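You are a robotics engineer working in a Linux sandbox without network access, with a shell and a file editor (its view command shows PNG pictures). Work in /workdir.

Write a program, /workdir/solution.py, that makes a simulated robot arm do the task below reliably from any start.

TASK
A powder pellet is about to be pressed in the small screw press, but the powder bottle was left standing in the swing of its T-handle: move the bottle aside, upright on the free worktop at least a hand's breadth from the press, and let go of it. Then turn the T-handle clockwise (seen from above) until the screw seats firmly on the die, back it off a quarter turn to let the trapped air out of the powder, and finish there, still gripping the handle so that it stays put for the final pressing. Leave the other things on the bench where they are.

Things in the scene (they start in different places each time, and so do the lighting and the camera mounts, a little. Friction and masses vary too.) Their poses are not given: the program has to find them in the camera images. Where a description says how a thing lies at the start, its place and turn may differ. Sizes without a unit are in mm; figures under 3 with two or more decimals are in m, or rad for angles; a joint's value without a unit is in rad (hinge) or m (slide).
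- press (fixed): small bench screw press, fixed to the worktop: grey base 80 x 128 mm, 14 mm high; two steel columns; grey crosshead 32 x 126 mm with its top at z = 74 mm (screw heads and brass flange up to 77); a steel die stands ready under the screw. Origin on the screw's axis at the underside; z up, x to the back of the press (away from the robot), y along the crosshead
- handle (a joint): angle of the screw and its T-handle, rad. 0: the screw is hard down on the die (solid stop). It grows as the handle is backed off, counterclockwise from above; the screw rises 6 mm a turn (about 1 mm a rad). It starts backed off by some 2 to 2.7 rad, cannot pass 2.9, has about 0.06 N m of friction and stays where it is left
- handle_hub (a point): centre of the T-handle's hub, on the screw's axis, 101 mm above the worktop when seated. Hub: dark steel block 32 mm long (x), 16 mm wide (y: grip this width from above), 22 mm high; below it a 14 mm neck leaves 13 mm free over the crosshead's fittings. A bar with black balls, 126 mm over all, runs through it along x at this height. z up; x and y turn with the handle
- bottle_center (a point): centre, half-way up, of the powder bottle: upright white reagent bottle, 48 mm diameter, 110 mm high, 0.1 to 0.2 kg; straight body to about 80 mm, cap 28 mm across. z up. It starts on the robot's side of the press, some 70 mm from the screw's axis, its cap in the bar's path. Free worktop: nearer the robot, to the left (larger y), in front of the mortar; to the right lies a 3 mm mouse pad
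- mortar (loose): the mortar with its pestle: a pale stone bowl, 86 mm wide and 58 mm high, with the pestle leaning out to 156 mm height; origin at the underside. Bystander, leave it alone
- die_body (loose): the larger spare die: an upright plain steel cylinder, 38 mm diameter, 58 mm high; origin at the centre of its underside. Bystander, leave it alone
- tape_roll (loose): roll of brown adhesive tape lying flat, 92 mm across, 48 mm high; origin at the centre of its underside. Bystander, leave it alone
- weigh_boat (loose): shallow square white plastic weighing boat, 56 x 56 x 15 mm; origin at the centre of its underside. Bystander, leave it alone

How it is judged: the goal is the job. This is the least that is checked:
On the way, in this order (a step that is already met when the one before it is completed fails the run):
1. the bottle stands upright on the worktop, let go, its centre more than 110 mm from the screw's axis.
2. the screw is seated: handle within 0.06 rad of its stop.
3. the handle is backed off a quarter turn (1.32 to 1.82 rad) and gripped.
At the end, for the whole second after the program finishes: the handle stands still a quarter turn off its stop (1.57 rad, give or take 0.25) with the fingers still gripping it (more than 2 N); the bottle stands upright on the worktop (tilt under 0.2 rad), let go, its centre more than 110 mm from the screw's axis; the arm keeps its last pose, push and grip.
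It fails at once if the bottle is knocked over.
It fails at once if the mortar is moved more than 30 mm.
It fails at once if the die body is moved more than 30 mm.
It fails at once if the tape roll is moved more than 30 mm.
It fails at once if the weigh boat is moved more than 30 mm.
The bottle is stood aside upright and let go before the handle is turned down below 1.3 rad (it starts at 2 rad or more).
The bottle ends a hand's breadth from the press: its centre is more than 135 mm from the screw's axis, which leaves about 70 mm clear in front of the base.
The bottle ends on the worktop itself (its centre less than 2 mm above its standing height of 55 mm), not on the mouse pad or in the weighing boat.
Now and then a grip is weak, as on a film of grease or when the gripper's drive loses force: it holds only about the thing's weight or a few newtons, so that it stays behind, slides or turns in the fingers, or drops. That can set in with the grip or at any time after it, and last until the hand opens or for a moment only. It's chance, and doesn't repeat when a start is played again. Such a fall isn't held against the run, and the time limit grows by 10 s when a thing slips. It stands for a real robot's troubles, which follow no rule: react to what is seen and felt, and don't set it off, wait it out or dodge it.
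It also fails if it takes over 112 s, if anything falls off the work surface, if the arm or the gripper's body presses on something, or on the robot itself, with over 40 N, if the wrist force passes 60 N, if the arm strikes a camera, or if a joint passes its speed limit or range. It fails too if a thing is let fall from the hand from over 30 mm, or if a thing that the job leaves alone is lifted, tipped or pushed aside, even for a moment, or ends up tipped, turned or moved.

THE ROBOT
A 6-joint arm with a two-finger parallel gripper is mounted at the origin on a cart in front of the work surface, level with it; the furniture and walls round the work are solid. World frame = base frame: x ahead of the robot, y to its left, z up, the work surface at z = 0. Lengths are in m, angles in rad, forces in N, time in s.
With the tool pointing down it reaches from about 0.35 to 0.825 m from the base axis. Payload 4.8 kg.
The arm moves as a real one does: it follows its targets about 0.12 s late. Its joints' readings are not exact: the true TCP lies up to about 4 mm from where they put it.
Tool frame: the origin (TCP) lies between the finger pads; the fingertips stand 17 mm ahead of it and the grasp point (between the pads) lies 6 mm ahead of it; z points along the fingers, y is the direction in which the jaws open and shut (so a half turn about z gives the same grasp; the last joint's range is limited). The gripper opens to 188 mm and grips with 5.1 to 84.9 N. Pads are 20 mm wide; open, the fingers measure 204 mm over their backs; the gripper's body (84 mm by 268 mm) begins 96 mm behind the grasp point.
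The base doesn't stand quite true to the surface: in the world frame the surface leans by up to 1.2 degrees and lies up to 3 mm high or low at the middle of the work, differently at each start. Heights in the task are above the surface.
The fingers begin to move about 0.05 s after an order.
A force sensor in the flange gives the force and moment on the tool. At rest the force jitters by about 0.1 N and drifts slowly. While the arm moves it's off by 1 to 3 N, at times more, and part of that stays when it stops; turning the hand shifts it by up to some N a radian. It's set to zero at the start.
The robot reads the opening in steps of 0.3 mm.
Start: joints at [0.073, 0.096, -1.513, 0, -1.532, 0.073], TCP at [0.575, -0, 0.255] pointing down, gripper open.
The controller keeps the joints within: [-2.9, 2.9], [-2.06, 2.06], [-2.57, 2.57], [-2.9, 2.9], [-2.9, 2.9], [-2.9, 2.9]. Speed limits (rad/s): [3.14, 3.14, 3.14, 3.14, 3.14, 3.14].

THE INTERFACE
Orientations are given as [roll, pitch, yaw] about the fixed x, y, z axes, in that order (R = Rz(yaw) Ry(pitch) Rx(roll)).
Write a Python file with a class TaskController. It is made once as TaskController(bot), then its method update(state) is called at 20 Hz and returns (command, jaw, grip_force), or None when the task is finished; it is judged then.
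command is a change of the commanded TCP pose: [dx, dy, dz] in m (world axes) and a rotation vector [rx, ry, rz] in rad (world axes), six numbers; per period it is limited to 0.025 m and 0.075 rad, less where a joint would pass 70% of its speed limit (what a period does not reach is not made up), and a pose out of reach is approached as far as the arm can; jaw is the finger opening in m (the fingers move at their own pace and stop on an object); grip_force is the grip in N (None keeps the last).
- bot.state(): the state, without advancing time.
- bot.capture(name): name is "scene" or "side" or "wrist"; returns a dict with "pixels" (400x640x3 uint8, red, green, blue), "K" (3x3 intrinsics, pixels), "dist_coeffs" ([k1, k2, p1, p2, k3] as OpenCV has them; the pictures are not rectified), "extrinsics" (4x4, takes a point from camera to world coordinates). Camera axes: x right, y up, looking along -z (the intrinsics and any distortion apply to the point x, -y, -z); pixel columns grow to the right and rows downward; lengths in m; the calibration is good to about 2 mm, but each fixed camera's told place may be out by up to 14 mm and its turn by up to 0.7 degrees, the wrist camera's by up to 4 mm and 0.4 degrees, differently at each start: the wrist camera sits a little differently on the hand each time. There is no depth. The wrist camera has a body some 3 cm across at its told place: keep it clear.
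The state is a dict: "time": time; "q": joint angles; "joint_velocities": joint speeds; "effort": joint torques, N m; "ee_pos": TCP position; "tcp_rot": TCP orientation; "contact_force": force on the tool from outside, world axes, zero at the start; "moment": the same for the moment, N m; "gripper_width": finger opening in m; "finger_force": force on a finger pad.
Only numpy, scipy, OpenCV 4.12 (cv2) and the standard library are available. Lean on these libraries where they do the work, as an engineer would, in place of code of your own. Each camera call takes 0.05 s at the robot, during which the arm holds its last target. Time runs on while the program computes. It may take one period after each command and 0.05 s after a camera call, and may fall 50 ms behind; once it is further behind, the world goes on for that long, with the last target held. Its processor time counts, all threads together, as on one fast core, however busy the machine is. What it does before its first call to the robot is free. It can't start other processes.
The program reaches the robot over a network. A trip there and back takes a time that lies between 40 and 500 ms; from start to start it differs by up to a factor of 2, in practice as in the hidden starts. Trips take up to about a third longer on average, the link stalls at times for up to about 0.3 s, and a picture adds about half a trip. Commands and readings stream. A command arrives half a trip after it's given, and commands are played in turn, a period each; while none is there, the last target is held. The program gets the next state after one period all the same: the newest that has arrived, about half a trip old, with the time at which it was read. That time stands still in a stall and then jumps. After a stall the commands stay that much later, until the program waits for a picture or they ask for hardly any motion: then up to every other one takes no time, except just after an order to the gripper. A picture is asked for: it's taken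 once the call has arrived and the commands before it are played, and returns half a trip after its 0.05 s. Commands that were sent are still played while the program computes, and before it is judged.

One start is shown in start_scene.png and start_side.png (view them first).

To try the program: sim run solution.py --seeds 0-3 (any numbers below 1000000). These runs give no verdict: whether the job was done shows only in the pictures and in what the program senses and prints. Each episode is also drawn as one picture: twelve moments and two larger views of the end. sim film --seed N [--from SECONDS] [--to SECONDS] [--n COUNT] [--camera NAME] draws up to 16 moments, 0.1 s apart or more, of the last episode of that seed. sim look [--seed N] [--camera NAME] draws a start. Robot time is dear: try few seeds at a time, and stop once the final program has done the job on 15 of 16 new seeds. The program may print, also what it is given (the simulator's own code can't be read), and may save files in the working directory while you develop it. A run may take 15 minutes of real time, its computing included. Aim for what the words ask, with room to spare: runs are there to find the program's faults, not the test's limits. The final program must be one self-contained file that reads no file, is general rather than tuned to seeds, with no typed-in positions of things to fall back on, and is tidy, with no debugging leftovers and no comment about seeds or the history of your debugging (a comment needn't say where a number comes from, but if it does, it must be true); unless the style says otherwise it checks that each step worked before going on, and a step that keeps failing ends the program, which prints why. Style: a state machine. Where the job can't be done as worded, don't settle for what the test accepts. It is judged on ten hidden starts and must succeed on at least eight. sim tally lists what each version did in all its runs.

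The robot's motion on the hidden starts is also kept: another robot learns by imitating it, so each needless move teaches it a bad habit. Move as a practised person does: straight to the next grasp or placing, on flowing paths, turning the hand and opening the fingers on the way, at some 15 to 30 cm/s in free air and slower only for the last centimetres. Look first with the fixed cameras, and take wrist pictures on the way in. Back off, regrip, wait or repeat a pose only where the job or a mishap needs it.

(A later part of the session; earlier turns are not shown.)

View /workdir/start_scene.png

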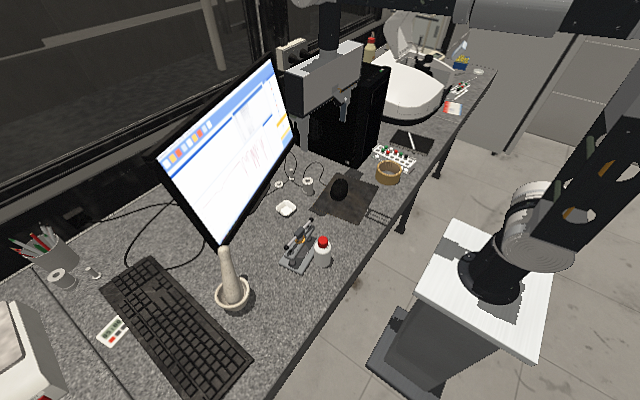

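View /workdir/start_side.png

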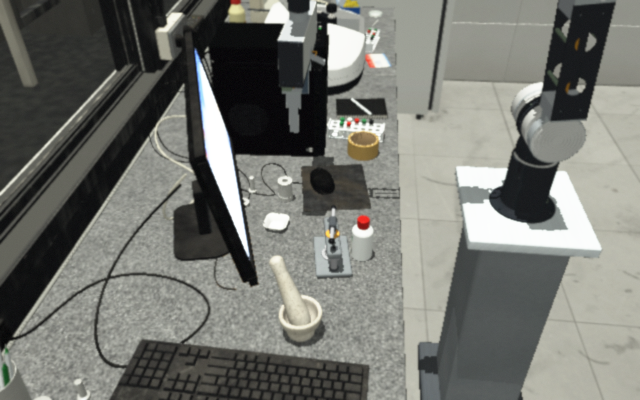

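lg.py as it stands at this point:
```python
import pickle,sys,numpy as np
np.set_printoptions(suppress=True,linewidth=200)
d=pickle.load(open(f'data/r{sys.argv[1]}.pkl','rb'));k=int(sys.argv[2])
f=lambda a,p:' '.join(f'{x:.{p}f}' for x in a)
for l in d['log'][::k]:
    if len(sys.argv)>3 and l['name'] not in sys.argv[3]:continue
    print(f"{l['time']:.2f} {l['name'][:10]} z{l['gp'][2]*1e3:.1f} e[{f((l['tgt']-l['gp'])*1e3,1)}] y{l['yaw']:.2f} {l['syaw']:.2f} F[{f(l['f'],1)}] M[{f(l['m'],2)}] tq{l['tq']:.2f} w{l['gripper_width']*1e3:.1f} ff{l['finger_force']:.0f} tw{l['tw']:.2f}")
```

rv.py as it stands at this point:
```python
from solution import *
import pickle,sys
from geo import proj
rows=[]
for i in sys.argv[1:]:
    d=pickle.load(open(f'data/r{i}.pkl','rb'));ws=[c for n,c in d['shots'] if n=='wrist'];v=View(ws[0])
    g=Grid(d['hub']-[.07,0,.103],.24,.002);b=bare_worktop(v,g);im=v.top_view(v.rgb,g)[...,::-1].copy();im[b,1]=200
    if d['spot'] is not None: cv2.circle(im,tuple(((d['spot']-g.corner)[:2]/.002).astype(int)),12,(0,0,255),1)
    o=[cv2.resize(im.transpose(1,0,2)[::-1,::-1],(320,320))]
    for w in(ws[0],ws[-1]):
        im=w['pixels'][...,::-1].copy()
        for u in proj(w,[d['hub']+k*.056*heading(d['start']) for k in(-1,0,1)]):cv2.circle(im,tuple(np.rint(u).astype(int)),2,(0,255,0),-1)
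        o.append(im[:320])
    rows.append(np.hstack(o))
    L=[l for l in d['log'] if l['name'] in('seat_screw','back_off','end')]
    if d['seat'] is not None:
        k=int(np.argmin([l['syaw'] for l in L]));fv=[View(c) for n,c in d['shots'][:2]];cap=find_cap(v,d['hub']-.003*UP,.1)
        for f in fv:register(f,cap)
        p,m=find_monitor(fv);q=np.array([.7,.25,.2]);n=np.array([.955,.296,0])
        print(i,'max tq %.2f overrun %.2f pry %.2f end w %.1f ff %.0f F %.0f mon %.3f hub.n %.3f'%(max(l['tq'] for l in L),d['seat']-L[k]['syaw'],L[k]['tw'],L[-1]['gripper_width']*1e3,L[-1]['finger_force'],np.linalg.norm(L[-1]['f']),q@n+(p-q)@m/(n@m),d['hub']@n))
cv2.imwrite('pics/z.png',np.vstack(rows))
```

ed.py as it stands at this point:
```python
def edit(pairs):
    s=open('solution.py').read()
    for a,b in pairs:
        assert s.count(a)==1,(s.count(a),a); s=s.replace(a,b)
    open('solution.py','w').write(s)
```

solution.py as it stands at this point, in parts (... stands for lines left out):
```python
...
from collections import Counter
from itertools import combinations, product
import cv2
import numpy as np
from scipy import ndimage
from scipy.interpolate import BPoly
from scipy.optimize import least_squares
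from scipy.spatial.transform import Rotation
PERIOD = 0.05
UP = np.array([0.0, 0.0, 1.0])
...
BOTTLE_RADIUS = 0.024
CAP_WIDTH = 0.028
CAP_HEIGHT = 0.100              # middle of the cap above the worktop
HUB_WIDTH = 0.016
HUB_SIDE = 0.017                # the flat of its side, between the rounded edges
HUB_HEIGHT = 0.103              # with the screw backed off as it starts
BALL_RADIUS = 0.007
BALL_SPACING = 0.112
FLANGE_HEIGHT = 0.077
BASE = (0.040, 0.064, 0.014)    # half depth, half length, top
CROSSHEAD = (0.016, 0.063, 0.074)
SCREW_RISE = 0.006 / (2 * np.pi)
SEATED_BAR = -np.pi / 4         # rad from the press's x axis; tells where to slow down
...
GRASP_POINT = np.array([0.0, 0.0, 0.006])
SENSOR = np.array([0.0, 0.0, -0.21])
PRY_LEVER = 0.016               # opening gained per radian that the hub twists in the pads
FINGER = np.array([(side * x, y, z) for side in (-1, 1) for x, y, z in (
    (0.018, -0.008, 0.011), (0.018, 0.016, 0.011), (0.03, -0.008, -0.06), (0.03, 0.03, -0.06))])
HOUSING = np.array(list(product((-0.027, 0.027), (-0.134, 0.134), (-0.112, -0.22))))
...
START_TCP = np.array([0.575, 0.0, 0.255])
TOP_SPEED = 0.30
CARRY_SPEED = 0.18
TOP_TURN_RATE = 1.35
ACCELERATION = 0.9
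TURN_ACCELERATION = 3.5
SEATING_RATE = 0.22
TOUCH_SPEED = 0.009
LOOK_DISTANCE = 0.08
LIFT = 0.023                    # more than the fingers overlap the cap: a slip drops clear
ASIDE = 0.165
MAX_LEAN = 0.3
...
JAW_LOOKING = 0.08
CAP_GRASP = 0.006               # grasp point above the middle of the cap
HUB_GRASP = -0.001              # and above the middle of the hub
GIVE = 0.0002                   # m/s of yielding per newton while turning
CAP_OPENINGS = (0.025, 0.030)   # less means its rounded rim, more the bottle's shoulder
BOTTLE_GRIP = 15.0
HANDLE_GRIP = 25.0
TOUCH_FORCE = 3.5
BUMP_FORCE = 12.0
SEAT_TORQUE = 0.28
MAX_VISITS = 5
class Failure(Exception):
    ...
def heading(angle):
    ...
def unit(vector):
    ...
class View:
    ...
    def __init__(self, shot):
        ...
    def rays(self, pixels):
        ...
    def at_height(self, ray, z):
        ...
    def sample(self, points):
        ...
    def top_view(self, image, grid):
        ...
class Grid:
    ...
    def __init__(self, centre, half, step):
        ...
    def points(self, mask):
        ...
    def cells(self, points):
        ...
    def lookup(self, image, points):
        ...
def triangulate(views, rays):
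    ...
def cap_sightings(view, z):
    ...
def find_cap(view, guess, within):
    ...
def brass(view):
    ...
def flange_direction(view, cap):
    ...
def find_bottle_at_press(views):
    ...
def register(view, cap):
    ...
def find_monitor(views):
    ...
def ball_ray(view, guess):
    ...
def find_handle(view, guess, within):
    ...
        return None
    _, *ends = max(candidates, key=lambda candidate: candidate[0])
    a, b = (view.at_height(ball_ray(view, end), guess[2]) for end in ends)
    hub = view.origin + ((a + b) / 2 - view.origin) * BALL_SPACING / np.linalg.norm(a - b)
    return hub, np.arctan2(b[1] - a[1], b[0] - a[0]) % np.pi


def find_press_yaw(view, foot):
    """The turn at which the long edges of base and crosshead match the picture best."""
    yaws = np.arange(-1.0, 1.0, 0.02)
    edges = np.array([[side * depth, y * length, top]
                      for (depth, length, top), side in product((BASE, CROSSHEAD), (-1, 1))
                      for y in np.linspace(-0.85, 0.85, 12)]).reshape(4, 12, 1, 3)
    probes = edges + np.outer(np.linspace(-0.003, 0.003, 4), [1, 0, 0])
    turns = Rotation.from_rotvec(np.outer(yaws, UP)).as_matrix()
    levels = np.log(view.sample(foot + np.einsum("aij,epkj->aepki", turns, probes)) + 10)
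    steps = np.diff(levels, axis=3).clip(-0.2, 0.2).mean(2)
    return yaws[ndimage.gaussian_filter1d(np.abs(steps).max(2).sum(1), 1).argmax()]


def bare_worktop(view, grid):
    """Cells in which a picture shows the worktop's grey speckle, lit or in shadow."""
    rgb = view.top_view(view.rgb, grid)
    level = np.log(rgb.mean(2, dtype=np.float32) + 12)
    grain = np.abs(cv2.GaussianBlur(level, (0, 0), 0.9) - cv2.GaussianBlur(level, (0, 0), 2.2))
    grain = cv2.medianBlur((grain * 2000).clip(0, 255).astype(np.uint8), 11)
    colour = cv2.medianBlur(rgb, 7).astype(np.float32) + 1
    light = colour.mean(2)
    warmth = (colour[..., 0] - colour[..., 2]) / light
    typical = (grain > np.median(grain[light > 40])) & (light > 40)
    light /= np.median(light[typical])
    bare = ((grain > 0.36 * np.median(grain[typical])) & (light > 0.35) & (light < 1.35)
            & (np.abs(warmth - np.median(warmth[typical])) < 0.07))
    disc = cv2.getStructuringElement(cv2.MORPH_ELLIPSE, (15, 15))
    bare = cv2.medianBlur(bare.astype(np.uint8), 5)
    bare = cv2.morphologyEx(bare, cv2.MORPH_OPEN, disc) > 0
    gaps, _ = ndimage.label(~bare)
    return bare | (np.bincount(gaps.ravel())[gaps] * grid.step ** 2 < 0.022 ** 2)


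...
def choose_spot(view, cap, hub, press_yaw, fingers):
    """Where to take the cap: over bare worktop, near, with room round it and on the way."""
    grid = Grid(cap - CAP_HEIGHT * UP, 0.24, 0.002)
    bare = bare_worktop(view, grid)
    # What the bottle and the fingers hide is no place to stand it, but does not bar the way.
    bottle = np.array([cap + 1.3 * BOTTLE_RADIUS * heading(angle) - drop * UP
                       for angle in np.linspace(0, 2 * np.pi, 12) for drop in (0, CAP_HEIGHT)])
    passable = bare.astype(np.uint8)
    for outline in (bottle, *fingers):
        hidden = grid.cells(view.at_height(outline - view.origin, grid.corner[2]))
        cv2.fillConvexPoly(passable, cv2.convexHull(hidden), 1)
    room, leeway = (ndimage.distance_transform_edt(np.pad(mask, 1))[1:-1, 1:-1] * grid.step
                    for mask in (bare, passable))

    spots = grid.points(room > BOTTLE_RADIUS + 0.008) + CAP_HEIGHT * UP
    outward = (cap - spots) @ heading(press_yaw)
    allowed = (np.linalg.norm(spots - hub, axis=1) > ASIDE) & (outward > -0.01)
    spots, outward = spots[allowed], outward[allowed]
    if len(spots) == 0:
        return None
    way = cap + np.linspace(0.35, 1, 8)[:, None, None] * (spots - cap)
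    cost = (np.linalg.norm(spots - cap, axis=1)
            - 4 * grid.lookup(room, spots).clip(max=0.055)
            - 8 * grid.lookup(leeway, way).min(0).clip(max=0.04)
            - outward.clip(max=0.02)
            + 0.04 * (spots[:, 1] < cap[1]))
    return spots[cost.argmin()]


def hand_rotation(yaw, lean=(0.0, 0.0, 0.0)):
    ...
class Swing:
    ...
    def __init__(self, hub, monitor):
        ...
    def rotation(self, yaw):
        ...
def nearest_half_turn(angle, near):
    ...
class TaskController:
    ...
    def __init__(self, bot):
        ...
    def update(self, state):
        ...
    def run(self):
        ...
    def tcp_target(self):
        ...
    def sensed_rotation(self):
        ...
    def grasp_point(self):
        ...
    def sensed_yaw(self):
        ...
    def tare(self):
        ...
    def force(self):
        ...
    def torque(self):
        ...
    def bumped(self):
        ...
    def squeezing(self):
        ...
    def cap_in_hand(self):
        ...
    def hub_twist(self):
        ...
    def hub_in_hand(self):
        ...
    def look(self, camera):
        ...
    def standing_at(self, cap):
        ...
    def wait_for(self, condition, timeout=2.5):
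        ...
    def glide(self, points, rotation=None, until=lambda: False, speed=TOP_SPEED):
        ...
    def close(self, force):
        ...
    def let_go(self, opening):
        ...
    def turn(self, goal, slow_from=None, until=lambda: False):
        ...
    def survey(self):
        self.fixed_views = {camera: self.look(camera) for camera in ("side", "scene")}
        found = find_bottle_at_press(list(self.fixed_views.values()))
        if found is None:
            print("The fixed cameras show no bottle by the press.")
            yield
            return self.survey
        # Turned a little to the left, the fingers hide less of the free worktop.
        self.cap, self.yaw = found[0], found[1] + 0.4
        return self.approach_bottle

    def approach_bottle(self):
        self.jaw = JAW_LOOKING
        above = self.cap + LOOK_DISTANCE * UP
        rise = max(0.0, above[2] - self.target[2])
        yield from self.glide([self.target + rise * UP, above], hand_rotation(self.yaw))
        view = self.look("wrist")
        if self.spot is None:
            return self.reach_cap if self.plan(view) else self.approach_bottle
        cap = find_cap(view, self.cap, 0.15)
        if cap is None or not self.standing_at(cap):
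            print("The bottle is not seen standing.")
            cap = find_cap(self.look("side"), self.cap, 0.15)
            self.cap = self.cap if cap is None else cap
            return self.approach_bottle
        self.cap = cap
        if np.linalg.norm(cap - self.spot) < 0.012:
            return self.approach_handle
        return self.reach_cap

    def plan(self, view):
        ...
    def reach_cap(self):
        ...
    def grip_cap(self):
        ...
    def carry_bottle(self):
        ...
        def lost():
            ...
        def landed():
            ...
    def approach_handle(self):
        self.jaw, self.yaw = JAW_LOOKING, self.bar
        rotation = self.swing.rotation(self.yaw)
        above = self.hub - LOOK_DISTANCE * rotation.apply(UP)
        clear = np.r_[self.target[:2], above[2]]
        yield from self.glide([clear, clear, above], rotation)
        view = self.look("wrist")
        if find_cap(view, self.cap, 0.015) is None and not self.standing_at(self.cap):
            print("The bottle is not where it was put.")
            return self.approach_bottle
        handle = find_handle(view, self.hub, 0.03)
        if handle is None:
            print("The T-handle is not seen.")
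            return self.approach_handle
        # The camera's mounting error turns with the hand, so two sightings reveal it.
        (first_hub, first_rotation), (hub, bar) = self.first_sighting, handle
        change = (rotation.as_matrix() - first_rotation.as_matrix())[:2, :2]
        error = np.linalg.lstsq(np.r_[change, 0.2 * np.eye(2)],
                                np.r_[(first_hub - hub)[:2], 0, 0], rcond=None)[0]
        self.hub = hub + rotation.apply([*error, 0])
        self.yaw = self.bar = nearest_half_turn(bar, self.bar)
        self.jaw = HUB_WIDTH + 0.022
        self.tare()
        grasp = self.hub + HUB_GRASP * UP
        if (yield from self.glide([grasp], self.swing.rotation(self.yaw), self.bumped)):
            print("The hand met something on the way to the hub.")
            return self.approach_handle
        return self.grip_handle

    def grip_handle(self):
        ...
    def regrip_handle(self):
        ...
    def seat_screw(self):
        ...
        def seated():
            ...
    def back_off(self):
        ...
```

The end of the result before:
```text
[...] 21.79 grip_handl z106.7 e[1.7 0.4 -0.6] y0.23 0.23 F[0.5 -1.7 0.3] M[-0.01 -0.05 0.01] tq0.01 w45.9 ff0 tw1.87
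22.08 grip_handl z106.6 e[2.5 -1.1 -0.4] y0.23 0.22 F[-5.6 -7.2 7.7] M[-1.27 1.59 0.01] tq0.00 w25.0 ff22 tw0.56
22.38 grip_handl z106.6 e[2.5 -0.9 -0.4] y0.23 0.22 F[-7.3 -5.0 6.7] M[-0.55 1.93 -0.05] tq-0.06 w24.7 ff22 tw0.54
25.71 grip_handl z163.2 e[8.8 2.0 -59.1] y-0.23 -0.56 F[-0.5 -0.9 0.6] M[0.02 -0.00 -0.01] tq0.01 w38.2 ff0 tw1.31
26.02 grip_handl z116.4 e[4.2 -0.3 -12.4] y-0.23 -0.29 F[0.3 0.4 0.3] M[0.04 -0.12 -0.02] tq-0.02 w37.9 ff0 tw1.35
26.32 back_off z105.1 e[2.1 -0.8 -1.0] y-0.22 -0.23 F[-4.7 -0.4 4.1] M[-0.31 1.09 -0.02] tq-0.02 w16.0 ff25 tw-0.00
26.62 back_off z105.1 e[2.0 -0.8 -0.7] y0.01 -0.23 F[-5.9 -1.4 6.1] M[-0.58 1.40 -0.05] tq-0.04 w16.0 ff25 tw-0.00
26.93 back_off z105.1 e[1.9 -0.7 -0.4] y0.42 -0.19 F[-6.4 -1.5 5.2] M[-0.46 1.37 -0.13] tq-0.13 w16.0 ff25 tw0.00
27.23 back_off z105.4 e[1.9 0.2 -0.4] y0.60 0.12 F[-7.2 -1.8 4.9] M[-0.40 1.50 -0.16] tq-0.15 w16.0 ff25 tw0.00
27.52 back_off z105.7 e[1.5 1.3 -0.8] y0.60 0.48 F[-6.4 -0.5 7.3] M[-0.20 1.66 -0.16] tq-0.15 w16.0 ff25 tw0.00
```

```bash
cd /workdir; python3 lg.py 55 2 | awk '$1>3.8 && $1<11.5' | grep -v reach_cap| cut -c1-140; python3 rv.py 55
```

View /workdir/pics/z.png

```text
3.89 grip_cap z117.5 e[0.0 -0.1 -8.3] y0.21 0.21 F[-0.0 -0.2 -0.6] M[-0.00 0.02 0.01] tq0.01 w52.0 ff0 tw2.25
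4.00 grip_cap z111.5 e[0.1 0.1 -2.4] y0.21 0.21 F[-0.2 -0.4 -0.5] M[0.01 0.02 0.01] tq0.01 w46.9 ff0 tw1.93
4.10 grip_cap z110.5 e[-0.2 -0.1 -1.3] y0.21 0.21 F[-0.6 1.6 -1.0] M[-0.13 -0.03 0.00] tq0.00 w26.3 ff17 tw0.64
4.19 carry_bott z110.4 e[-0.3 -0.0 0.8] y0.21 0.21 F[-0.3 0.1 2.0] M[-0.01 0.08 0.02] tq0.01 w26.0 ff15 tw0.63
4.30 carry_bott z110.3 e[-0.3 -0.1 6.7] y0.21 0.21 F[-0.5 1.1 1.5] M[0.09 0.09 0.01] tq0.01 w26.3 ff8 tw0.65
4.39 carry_bott z109.8 e[-0.3 0.5 16.2] y0.21 0.21 F[0.3 0.7 0.2] M[0.09 0.01 0.01] tq0.01 w26.6 ff4 tw0.67
4.49 carry_bott z109.7 e[-1.7 10.2 21.3] y0.21 0.21 F[-0.0 0.5 0.3] M[0.09 0.02 0.01] tq0.01 w26.6 ff4 tw0.67
4.59 carry_bott z109.6 e[-3.7 24.0 22.0] y0.21 0.21 F[-0.3 0.7 0.3] M[0.08 0.01 0.01] tq0.01 w26.6 ff4 tw0.66
4.69 carry_bott z109.6 e[-6.0 39.4 22.3] y0.21 0.21 F[0.1 0.5 0.4] M[0.10 -0.02 0.00] tq0.00 w26.6 ff4 tw0.66
4.80 carry_bott z110.8 e[-7.6 56.5 21.2] y0.21 0.21 F[-0.2 0.5 -1.7] M[0.08 -0.02 -0.01] tq-0.01 w26.6 ff4 tw0.66
4.89 carry_bott z118.9 e[-8.9 74.3 13.0] y0.21 0.21 F[-1.2 1.0 -0.1] M[0.09 0.01 0.02] tq0.02 w19.9 ff1 tw0.24
5.00 approach_b z127.8 e[-11.3 71.4 8.1] y0.21 0.20 F[1.1 -3.9 -0.2] M[-0.33 -0.14 -0.01] tq-0.01 w1.9 ff0 tw-0.88
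5.09 approach_b z133.0 e[-9.6 55.8 13.1] y0.21 0.20 F[-0.4 1.6 2.6] M[0.17 0.07 0.02] tq0.02 w0.3 ff0 tw-0.98
5.20 approach_b z134.2 e[-5.9 31.7 25.5] y0.21 0.20 F[0.2 -2.2 0.9] M[-0.05 0.01 0.02] tq0.02 w0.3 ff0 tw-0.98
5.28 approach_b z133.8 e[-1.9 6.2 37.7] y0.21 0.20 F[-0.8 -0.8 -0.1] M[-0.00 0.02 0.00] tq0.00 w0.3 ff0 tw-0.98
5.38 approach_b z133.3 e[3.2 -27.5 45.4] y0.21 0.21 F[-0.7 -0.1 0.3] M[0.06 0.02 0.02] tq0.02 w1.3 ff0 tw-0.92
5.49 approach_b z135.7 e[6.6 -54.9 46.2] y0.21 0.21 F[1.2 -0.7 -0.1] M[-0.01 -0.05 0.02] tq0.02 w22.8 ff0 tw0.42
5.60 approach_b z142.0 e[10.1 -65.4 41.0] y0.21 0.21 F[-0.7 1.0 -1.0] M[0.08 0.03 0.01] tq0.01 w48.5 ff0 tw2.03
5.70 approach_b z153.6 e[11.1 -69.4 29.6] y0.21 0.21 F[-0.9 1.0 0.2] M[0.13 0.06 0.01] tq0.01 w71.9 ff0 tw3.49
7.75 grip_cap z153.9 e[-0.0 -1.1 -44.7] y0.21 0.21 F[0.0 -0.2 -0.4] M[-0.02 0.02 -0.01] tq-0.01 w52.0 ff0 tw2.25
7.86 grip_cap z138.4 e[0.2 -1.0 -29.3] y0.21 0.21 F[1.1 -0.4 0.2] M[-0.02 0.01 -0.00] tq-0.00 w52.0 ff0 tw2.25
7.96 grip_cap z125.4 e[0.5 -0.8 -16.3] y0.21 0.21 F[-1.1 0.1 -1.3] M[-0.02 0.03 -0.00] tq-0.00 w52.0 ff0 tw2.25
8.05 grip_cap z116.4 e[0.6 -0.8 -7.3] y0.21 0.21 F[-0.6 0.3 -0.4] M[-0.03 0.01 -0.01] tq-0.01 w52.0 ff0 tw2.25
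8.13 grip_cap z111.7 e[0.7 -0.8 -2.5] y0.21 0.21 F[-0.1 0.3 -0.5] M[-0.02 0.02 -0.03] tq-0.03 w51.0 ff0 tw2.19
8.25 grip_cap z110.1 e[0.3 -0.9 -0.9] y0.21 0.21 F[0.2 0.3 0.3] M[0.02 0.01 -0.02] tq-0.02 w29.5 ff0 tw0.85
8.36 carry_bott z110.0 e[0.1 -0.7 -0.3] y0.21 0.21 F[-0.8 0.1 0.7] M[0.05 0.06 -0.01] tq-0.01 w26.0 ff15 tw0.62
8.46 carry_bott z110.0 e[0.0 -0.6 3.7] y0.21 0.21 F[-0.6 0.4 1.1] M[0.13 0.11 -0.00] tq-0.00 w26.0 ff15 tw0.62
8.56 carry_bott z110.0 e[0.0 -0.4 11.2] y0.21 0.21 F[-0.2 0.8 0.9] M[0.14 0.13 -0.00] tq-0.00 w26.0 ff15 tw0.62
8.65 carry_bott z110.0 e[-0.6 3.8 19.8] y0.21 0.21 F[-0.2 0.7 1.6] M[0.11 0.12 -0.01] tq-0.01 w26.0 ff15 tw0.62
8.76 carry_bott z109.9 e[-2.4 16.6 21.5] y0.21 0.21 F[-0.3 0.8 2.0] M[0.13 0.17 -0.01] tq-0.01 w26.0 ff15 tw0.62
8.86 carry_bott z109.9 e[-4.4 31.3 21.9] y0.21 0.21 F[-0.5 0.6 2.2] M[0.11 0.14 -0.00] tq-0.00 w26.0 ff15 tw0.62
8.96 carry_bott z110.0 e[-6.6 47.7 22.0] y0.21 0.21 F[0.1 0.7 1.3] M[0.15 0.01 -0.01] tq-0.01 w26.0 ff15 tw0.62
9.06 carry_bott z113.1 e[-7.7 65.5 18.9] y0.21 0.21 F[0.5 0.3 -3.4] M[-0.02 -0.02 -0.01] tq-0.01 w26.0 ff15 tw0.62
9.11 carry_bott z118.2 e[-8.9 83.6 13.7] y0.21 0.20 F[0.2 -0.0 -1.7] M[-0.00 -0.01 -0.01] tq-0.01 w26.0 ff15 tw0.62
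9.11 carry_bott z118.2 e[-11.4 101.0 13.5] y0.21 0.20 F[0.2 -0.0 -1.7] M[-0.00 -0.01 -0.01] tq-0.01 w26.0 ff15 tw0.62
9.35 carry_bott z133.7 e[-13.5 91.9 -2.3] y0.21 0.20 F[0.3 0.3 -0.3] M[-0.02 -0.03 -0.01] tq-0.01 w26.0 ff15 tw0.62
9.45 carry_bott z133.7 e[-13.1 92.8 -2.9] y0.21 0.21 F[0.5 -0.6 -0.9] M[0.02 -0.02 0.00] tq0.00 w26.0 ff15 tw0.62
9.55 carry_bott z133.2 e[-15.4 103.6 -3.6] y0.21 0.21 F[-0.7 0.6 -1.1] M[0.09 0.00 -0.01] tq-0.01 w26.0 ff15 tw0.62
9.64 carry_bott z133.0 e[-16.1 116.4 -6.3] y0.21 0.20 F[-1.5 -6.8 0.1] M[-0.71 0.23 -0.01] tq-0.01 w26.0 ff15 tw0.62
9.76 carry_bott z132.6 e[-13.6 100.5 -13.6] y0.21 0.20 F[-1.3 1.4 -0.9] M[0.25 0.09 -0.02] tq-0.02 w26.0 ff15 tw0.62
9.86 carry_bott z132.5 e[-11.4 82.5 -19.3] y0.21 0.21 F[0.5 -1.2 -1.0] M[-0.04 -0.02 0.01] tq0.01 w26.0 ff15 tw0.62
9.96 carry_bott z132.3 e[-9.0 64.8 -21.1] y0.21 0.21 F[0.6 -0.9 -1.8] M[-0.02 0.02 0.01] tq0.01 w26.0 ff15 tw0.63
10.06 carry_bott z131.9 e[-6.6 48.0 -21.6] y0.21 0.21 F[-0.8 -1.0 0.2] M[0.02 -0.01 -0.01] tq-0.01 w26.0 ff15 tw0.63
10.15 carry_bott z131.4 e[-4.5 33.3 -22.0] y0.21 0.21 F[0.3 -0.8 0.6] M[0.01 -0.00 -0.02] tq-0.02 w26.0 ff15 tw0.62
10.26 carry_bott z130.2 e[-1.9 17.3 -21.8] y0.21 0.21 F[0.6 -0.1 -0.2] M[0.02 -0.02 -0.01] tq-0.01 w26.0 ff15 tw0.62
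10.36 carry_bott z127.4 e[1.5 4.5 -19.8] y0.21 0.21 F[-1.7 1.7 0.7] M[0.27 0.18 -0.00] tq-0.00 w26.0 ff15 tw0.62
10.45 carry_bott z121.7 e[0.9 0.0 -15.0] y0.21 0.21 F[-0.4 -0.3 -0.5] M[0.00 -0.00 -0.03] tq-0.03 w26.0 ff15 tw0.62
10.56 carry_bott z117.8 e[-1.0 -2.1 -12.0] y0.21 0.21 F[0.7 -1.4 1.1] M[-0.03 -0.06 -0.01] tq-0.01 w26.0 ff15 tw0.62
10.64 carry_bott z114.9 e[-0.9 -2.2 -10.0] y0.21 0.21 F[-0.1 -0.1 0.1] M[-0.02 -0.02 -0.03] tq-0.03 w26.0 ff15 tw0.62
10.76 carry_bott z112.4 e[0.5 -1.0 -8.4] y0.21 0.21 F[0.2 -0.8 -0.3] M[-0.04 0.02 -0.02] tq-0.02 w26.0 ff15 tw0.63
10.86 carry_bott z110.9 e[0.5 -1.0 -7.9] y0.21 0.21 F[-0.2 0.2 0.3] M[-0.01 -0.01 -0.04] tq-0.04 w26.0 ff15 tw0.62
10.93 carry_bott z110.0 e[0.5 -0.9 -7.8] y0.21 0.21 F[0.2 -0.5 1.0] M[-0.02 0.02 -0.02] tq-0.02 w26.0 ff15 tw0.62
11.06 carry_bott z109.3 e[0.4 -0.9 2.0] y0.21 0.21 F[-0.7 -1.2 5.6] M[-0.19 0.14 -0.03] tq-0.03 w26.0 ff15 tw0.62
11.15 carry_bott z109.3 e[0.1 -1.0 2.0] y0.21 0.21 F[-1.1 -2.0 10.0] M[-0.35 0.30 -0.02] tq-0.02 w26.0 ff15 tw0.62
11.25 carry_bott z109.3 e[-0.1 -1.2 2.1] y0.21 0.21 F[-2.0 -2.3 13.7] M[-0.50 0.43 -0.03] tq-0.03 w26.0 ff15 tw0.62
11.35 carry_bott z109.3 e[-0.4 -1.3 2.1] y0.21 0.21 F[-2.0 -2.8 16.6] M[-0.60 0.52 -0.03] tq-0.03 w26.0 ff15 tw0.62
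11.44 carry_bott z109.3 e[-0.8 -1.4 2.1] y0.21 0.21 F[-2.9 -2.0 19.0] M[-0.60 0.62 -0.05] tq-0.05 w26.0 ff15 tw0.62
55 max tq 1.06 overrun 0.09 pry 0.05 end w 16.0 ff 25 F 9 mon 0.732 hub.n 0.619
```

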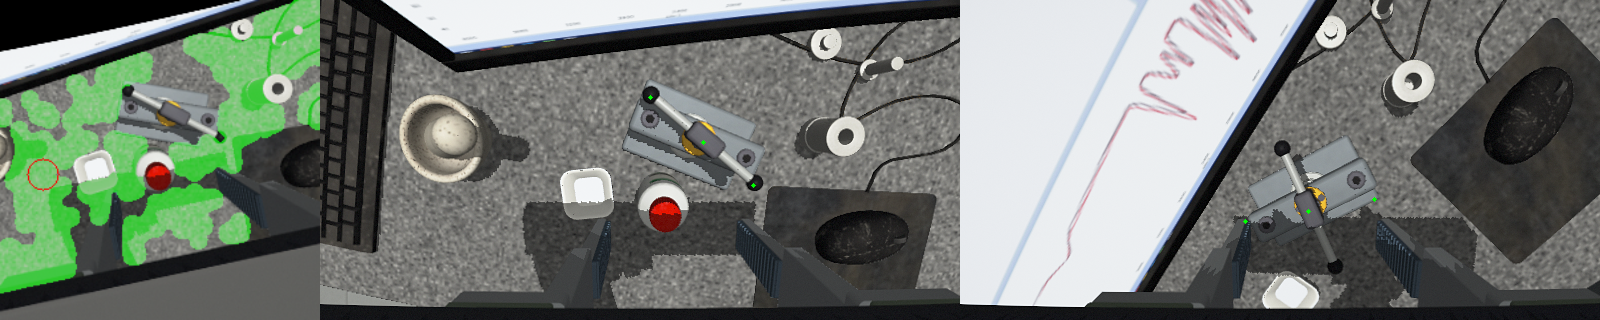

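```bash
cd /workdir; cat > t3.py <<'E'
from solution import *
import pickle
rows=[]
for i in (55,63,48,12,6,11):
    d=pickle.load(open(f'data/r{i}.pkl','rb'));v=View([c for n,c in d['shots'] if n=='wrist'][0]);g=Grid(d['hub']-[.07,0,.103],.24,.002)
    lv=np.log(v.grey+6);gr=np.abs(cv2.GaussianBlur(lv,(0,0),1.0)-cv2.medianBlur(cv2.medianBlur(lv,5),5)*0-np.log(cv2.medianBlur(v.grey.astype('u1'),9)+6.0))
    gr=v.top_view(cv2.medianBlur((gr*2000).clip(0,255).astype('u1'),15),g)
    rgb=v.top_view(v.rgb,g);col=cv2.medianBlur(rgb,7).astype('f4')+1;light=col.mean(2);w=(col[...,0]-col[...,2])/light
    ty=(gr>np.median(gr[light>40]))&(light>40);print(i,np.median(gr[ty]),np.median(light[ty]))
    o=[rgb[...,::-1]]+[cv2.applyColorMap((x*255).clip(0,255).astype('u1'),cv2.COLORMAP_JET) for x in(gr/np.median(gr[ty]),light/np.median(light[ty])/1.6,(w-np.median(w[ty]))/.28+.5)]
    rows.append(np.vstack([x.transpose(1,0,2)[::-1,::-1] for x in o]))
cv2.imwrite('pics/z.png',cv2.resize(np.hstack(rows),None,fx=1.3,fy=1.3))
E
python3 t3.py
```

View /workdir/pics/z.png

```text
55 81.0 118.0
63 81.0 107.666664
48 80.0 111.0
12 75.0 142.0
6 80.0 123.666664
11 74.0 99.333336
```

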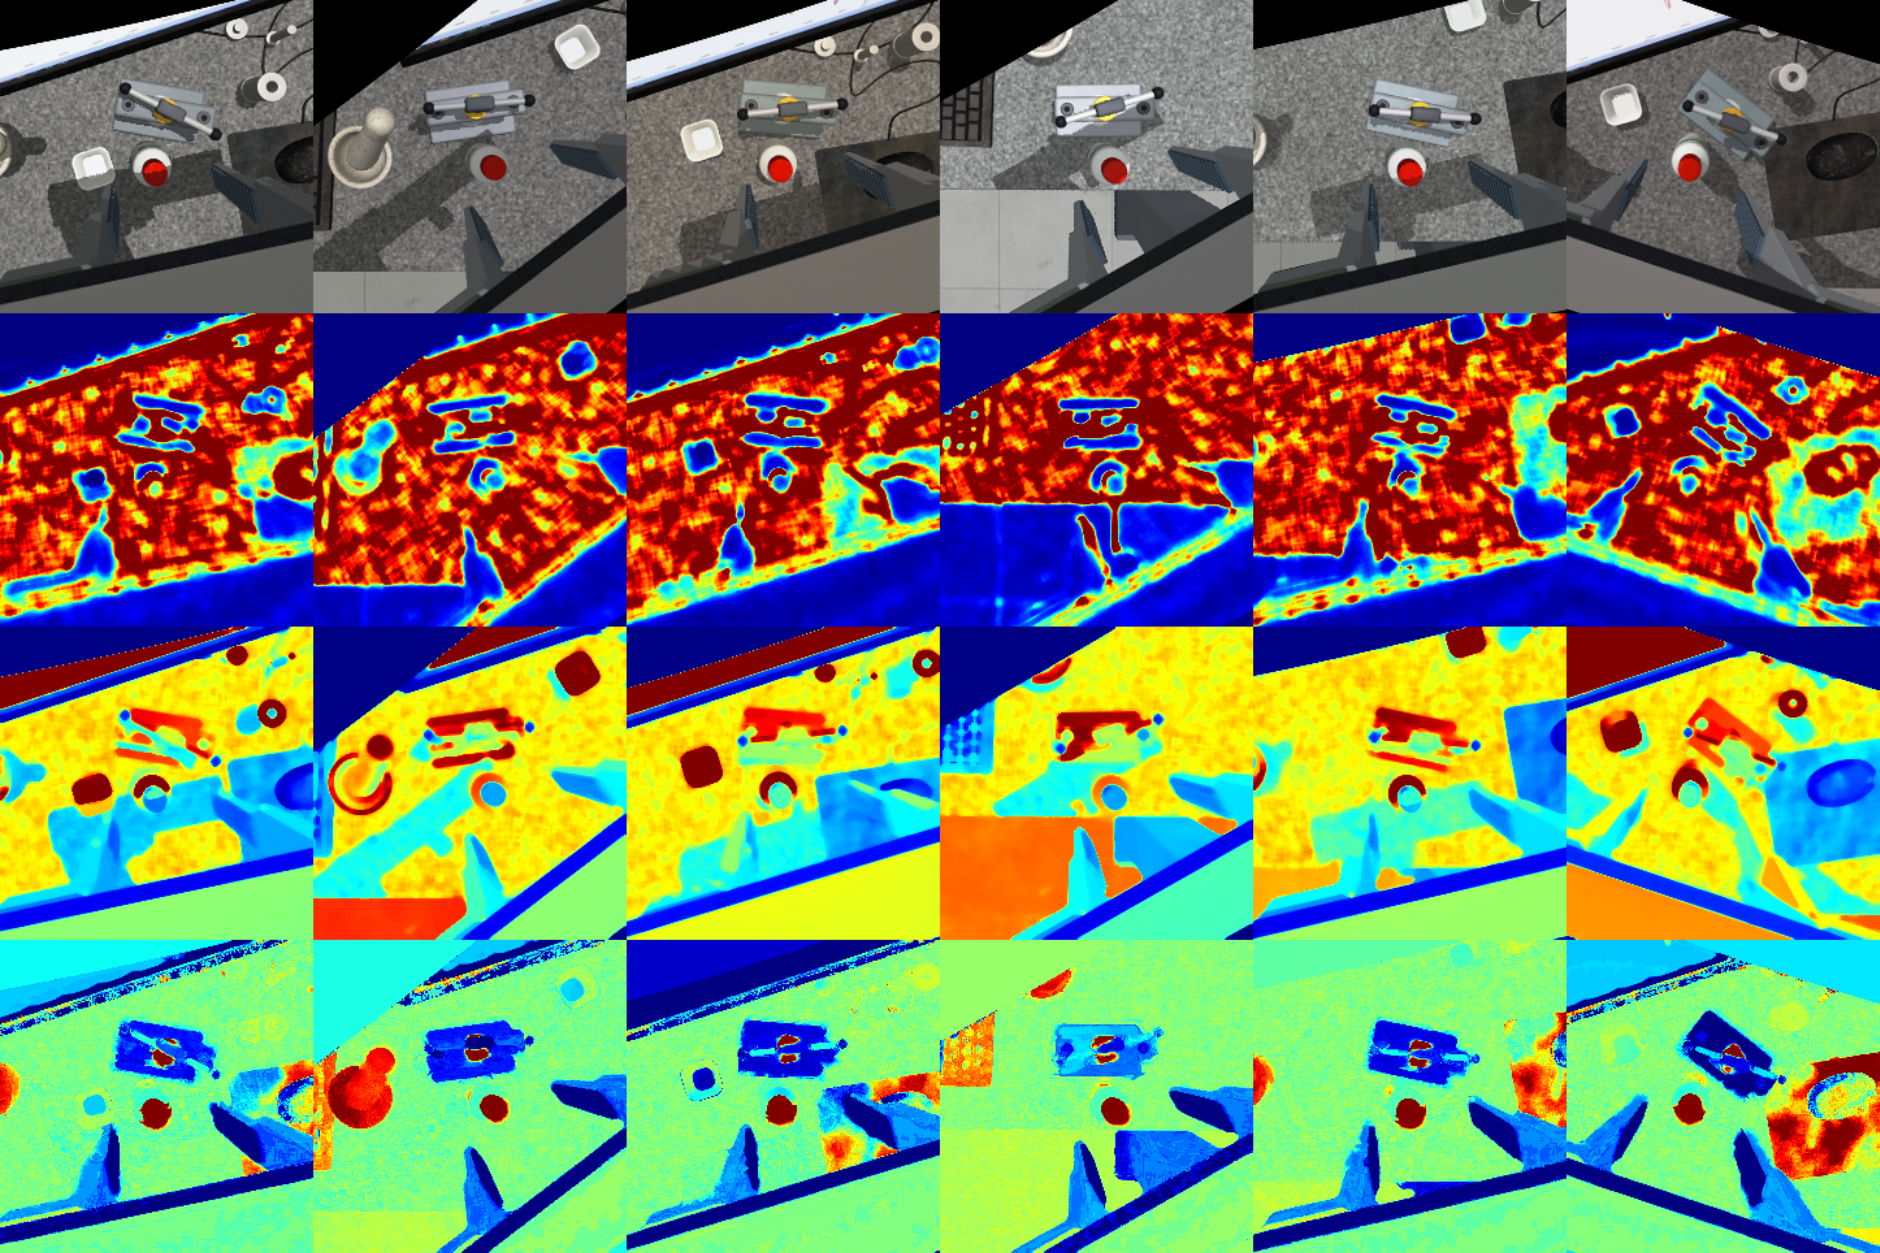

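```bash
cd /workdir; python3 - <<'E'
from ed import edit
s=open('solution.py').read()
cut=lambda a,b:s[s.index(a):s.index(b)]
edit([
(cut("    rgb = view.top_view(view.rgb, grid)","    light = colour"),'''    smooth = cv2.medianBlur(view.grey.astype(np.uint8), 9) + np.float32(6)
    grain = np.abs(cv2.GaussianBlur(np.log(view.grey + 6), (0, 0), 1.0) - np.log(smooth))
    grain = view.top_view(cv2.medianBlur((grain * 2000).clip(0, 255).astype(np.uint8), 15), grid)
    colour = cv2.medianBlur(view.top_view(view.rgb, grid), 7).astype(np.float32) + 1
'''),
("grain > 0.36 *","grain > 0.48 *"),("< 0.07))\n    disc","< 0.05))\n    disc"),("(light > 0.35) & (light < 1.35)","(light > 0.33) & (light < 1.3)"),
("for drop in (0, CAP_HEIGHT)","for drop in (-0.01, CAP_HEIGHT)"),
(cut("        # The camera's mounting","        self.yaw = self.bar = near"),'''        hub, bar = handle
        if self.first_sighting is not None:
            self.hub = fuse_sightings(*self.first_sighting, hub, rotation)
            self.first_sighting = None
'''),
("def find_press_yaw",'''def fuse_sightings(first, first_rotation, second, second_rotation):
    """A point seen twice, less the camera's mounting error, which turns with the hand."""
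    change = (second_rotation.as_matrix() - first_rotation.as_matrix())[:2, :2]
    error = np.linalg.lstsq(np.r_[change, 0.2 * np.eye(2)],
                            np.r_[(first - second)[:2], 0, 0], rcond=None)[0]
    return second + second_rotation.apply([*error, 0])


def find_press_yaw'''),
("""            print("The bottle is not seen standing.")
            cap = find_cap(self.look("side"), self.cap, 0.15)
            self.cap = self.cap if cap is None else cap
""","""            self.cap = find_cap(self.look("side"), self.cap, 0.15)
            if self.cap is None:
                raise Failure("the bottle is no longer seen on the bench")
            print("The bottle is not seen standing.")
"""),
])
E
cat > t4.py <<'E'
from solution import *
import pickle,glob,time
ims=[]
for f in sorted(glob.glob('data/r*.pkl')):
    d=pickle.load(open(f,'rb'));v=View([c for n,c in d['shots'] if n=='wrist'][0]);L=d['log'];k=[j for j,l in enumerate(L) if l['name']!='approach_bottle'][0]-1
    r=hand_rotation(L[k]['yaw']);tgt=v.origin-r.apply([.074,-.022,-.192]);cap=find_cap(v,d['hub']-.003*UP,.1)
    fi=FINGER+[0,.04,0];t=time.process_time();sp=choose_spot(v,cap,d['hub'],d['py'],[tgt+r.apply(fi*[1,s,1]) for s in(-1,1)]);print(f,sp.round(3),round(time.process_time()-t,3))
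    g=Grid(cap-.1*UP,.24,.002);b=bare_worktop(v,g);im=v.top_view(v.rgb,g)[...,::-1].copy();im[b,1]=200
    cv2.circle(im,tuple(g.cells(sp)),12,(0,0,255),1);cv2.line(im,tuple(g.cells(sp)),tuple(g.cells(cap)),(0,0,255));ims.append(im.transpose(1,0,2)[::-1,::-1])
while len(ims)%4:ims.append(ims[0]*0)
cv2.imwrite('pics/z.png',cv2.resize(np.vstack([np.hstack(ims[k:k+4]) for k in range(0,len(ims),4)]),None,fx=1.6,fy=1.6))
E
python3 t4.py
```

View /workdir/pics/z.png

```text
data/r11.pkl [0.42  0.233 0.101] 0.113
data/r12.pkl [0.345 0.516 0.102] 0.124
data/r2.pkl [0.357 0.451 0.101] 0.107
data/r37.pkl [0.49  0.272 0.096] 0.101
data/r4.pkl [0.35  0.454 0.101] 0.109
data/r48.pkl [0.482 0.273 0.1  ] 0.112
data/r55.pkl [0.423 0.213 0.102] 0.109
data/r6.pkl [0.4   0.359 0.107] 0.111
data/r63.pkl [0.398 0.391 0.101] 0.127
data/r9.pkl [0.415 0.269 0.099] 0.115
```

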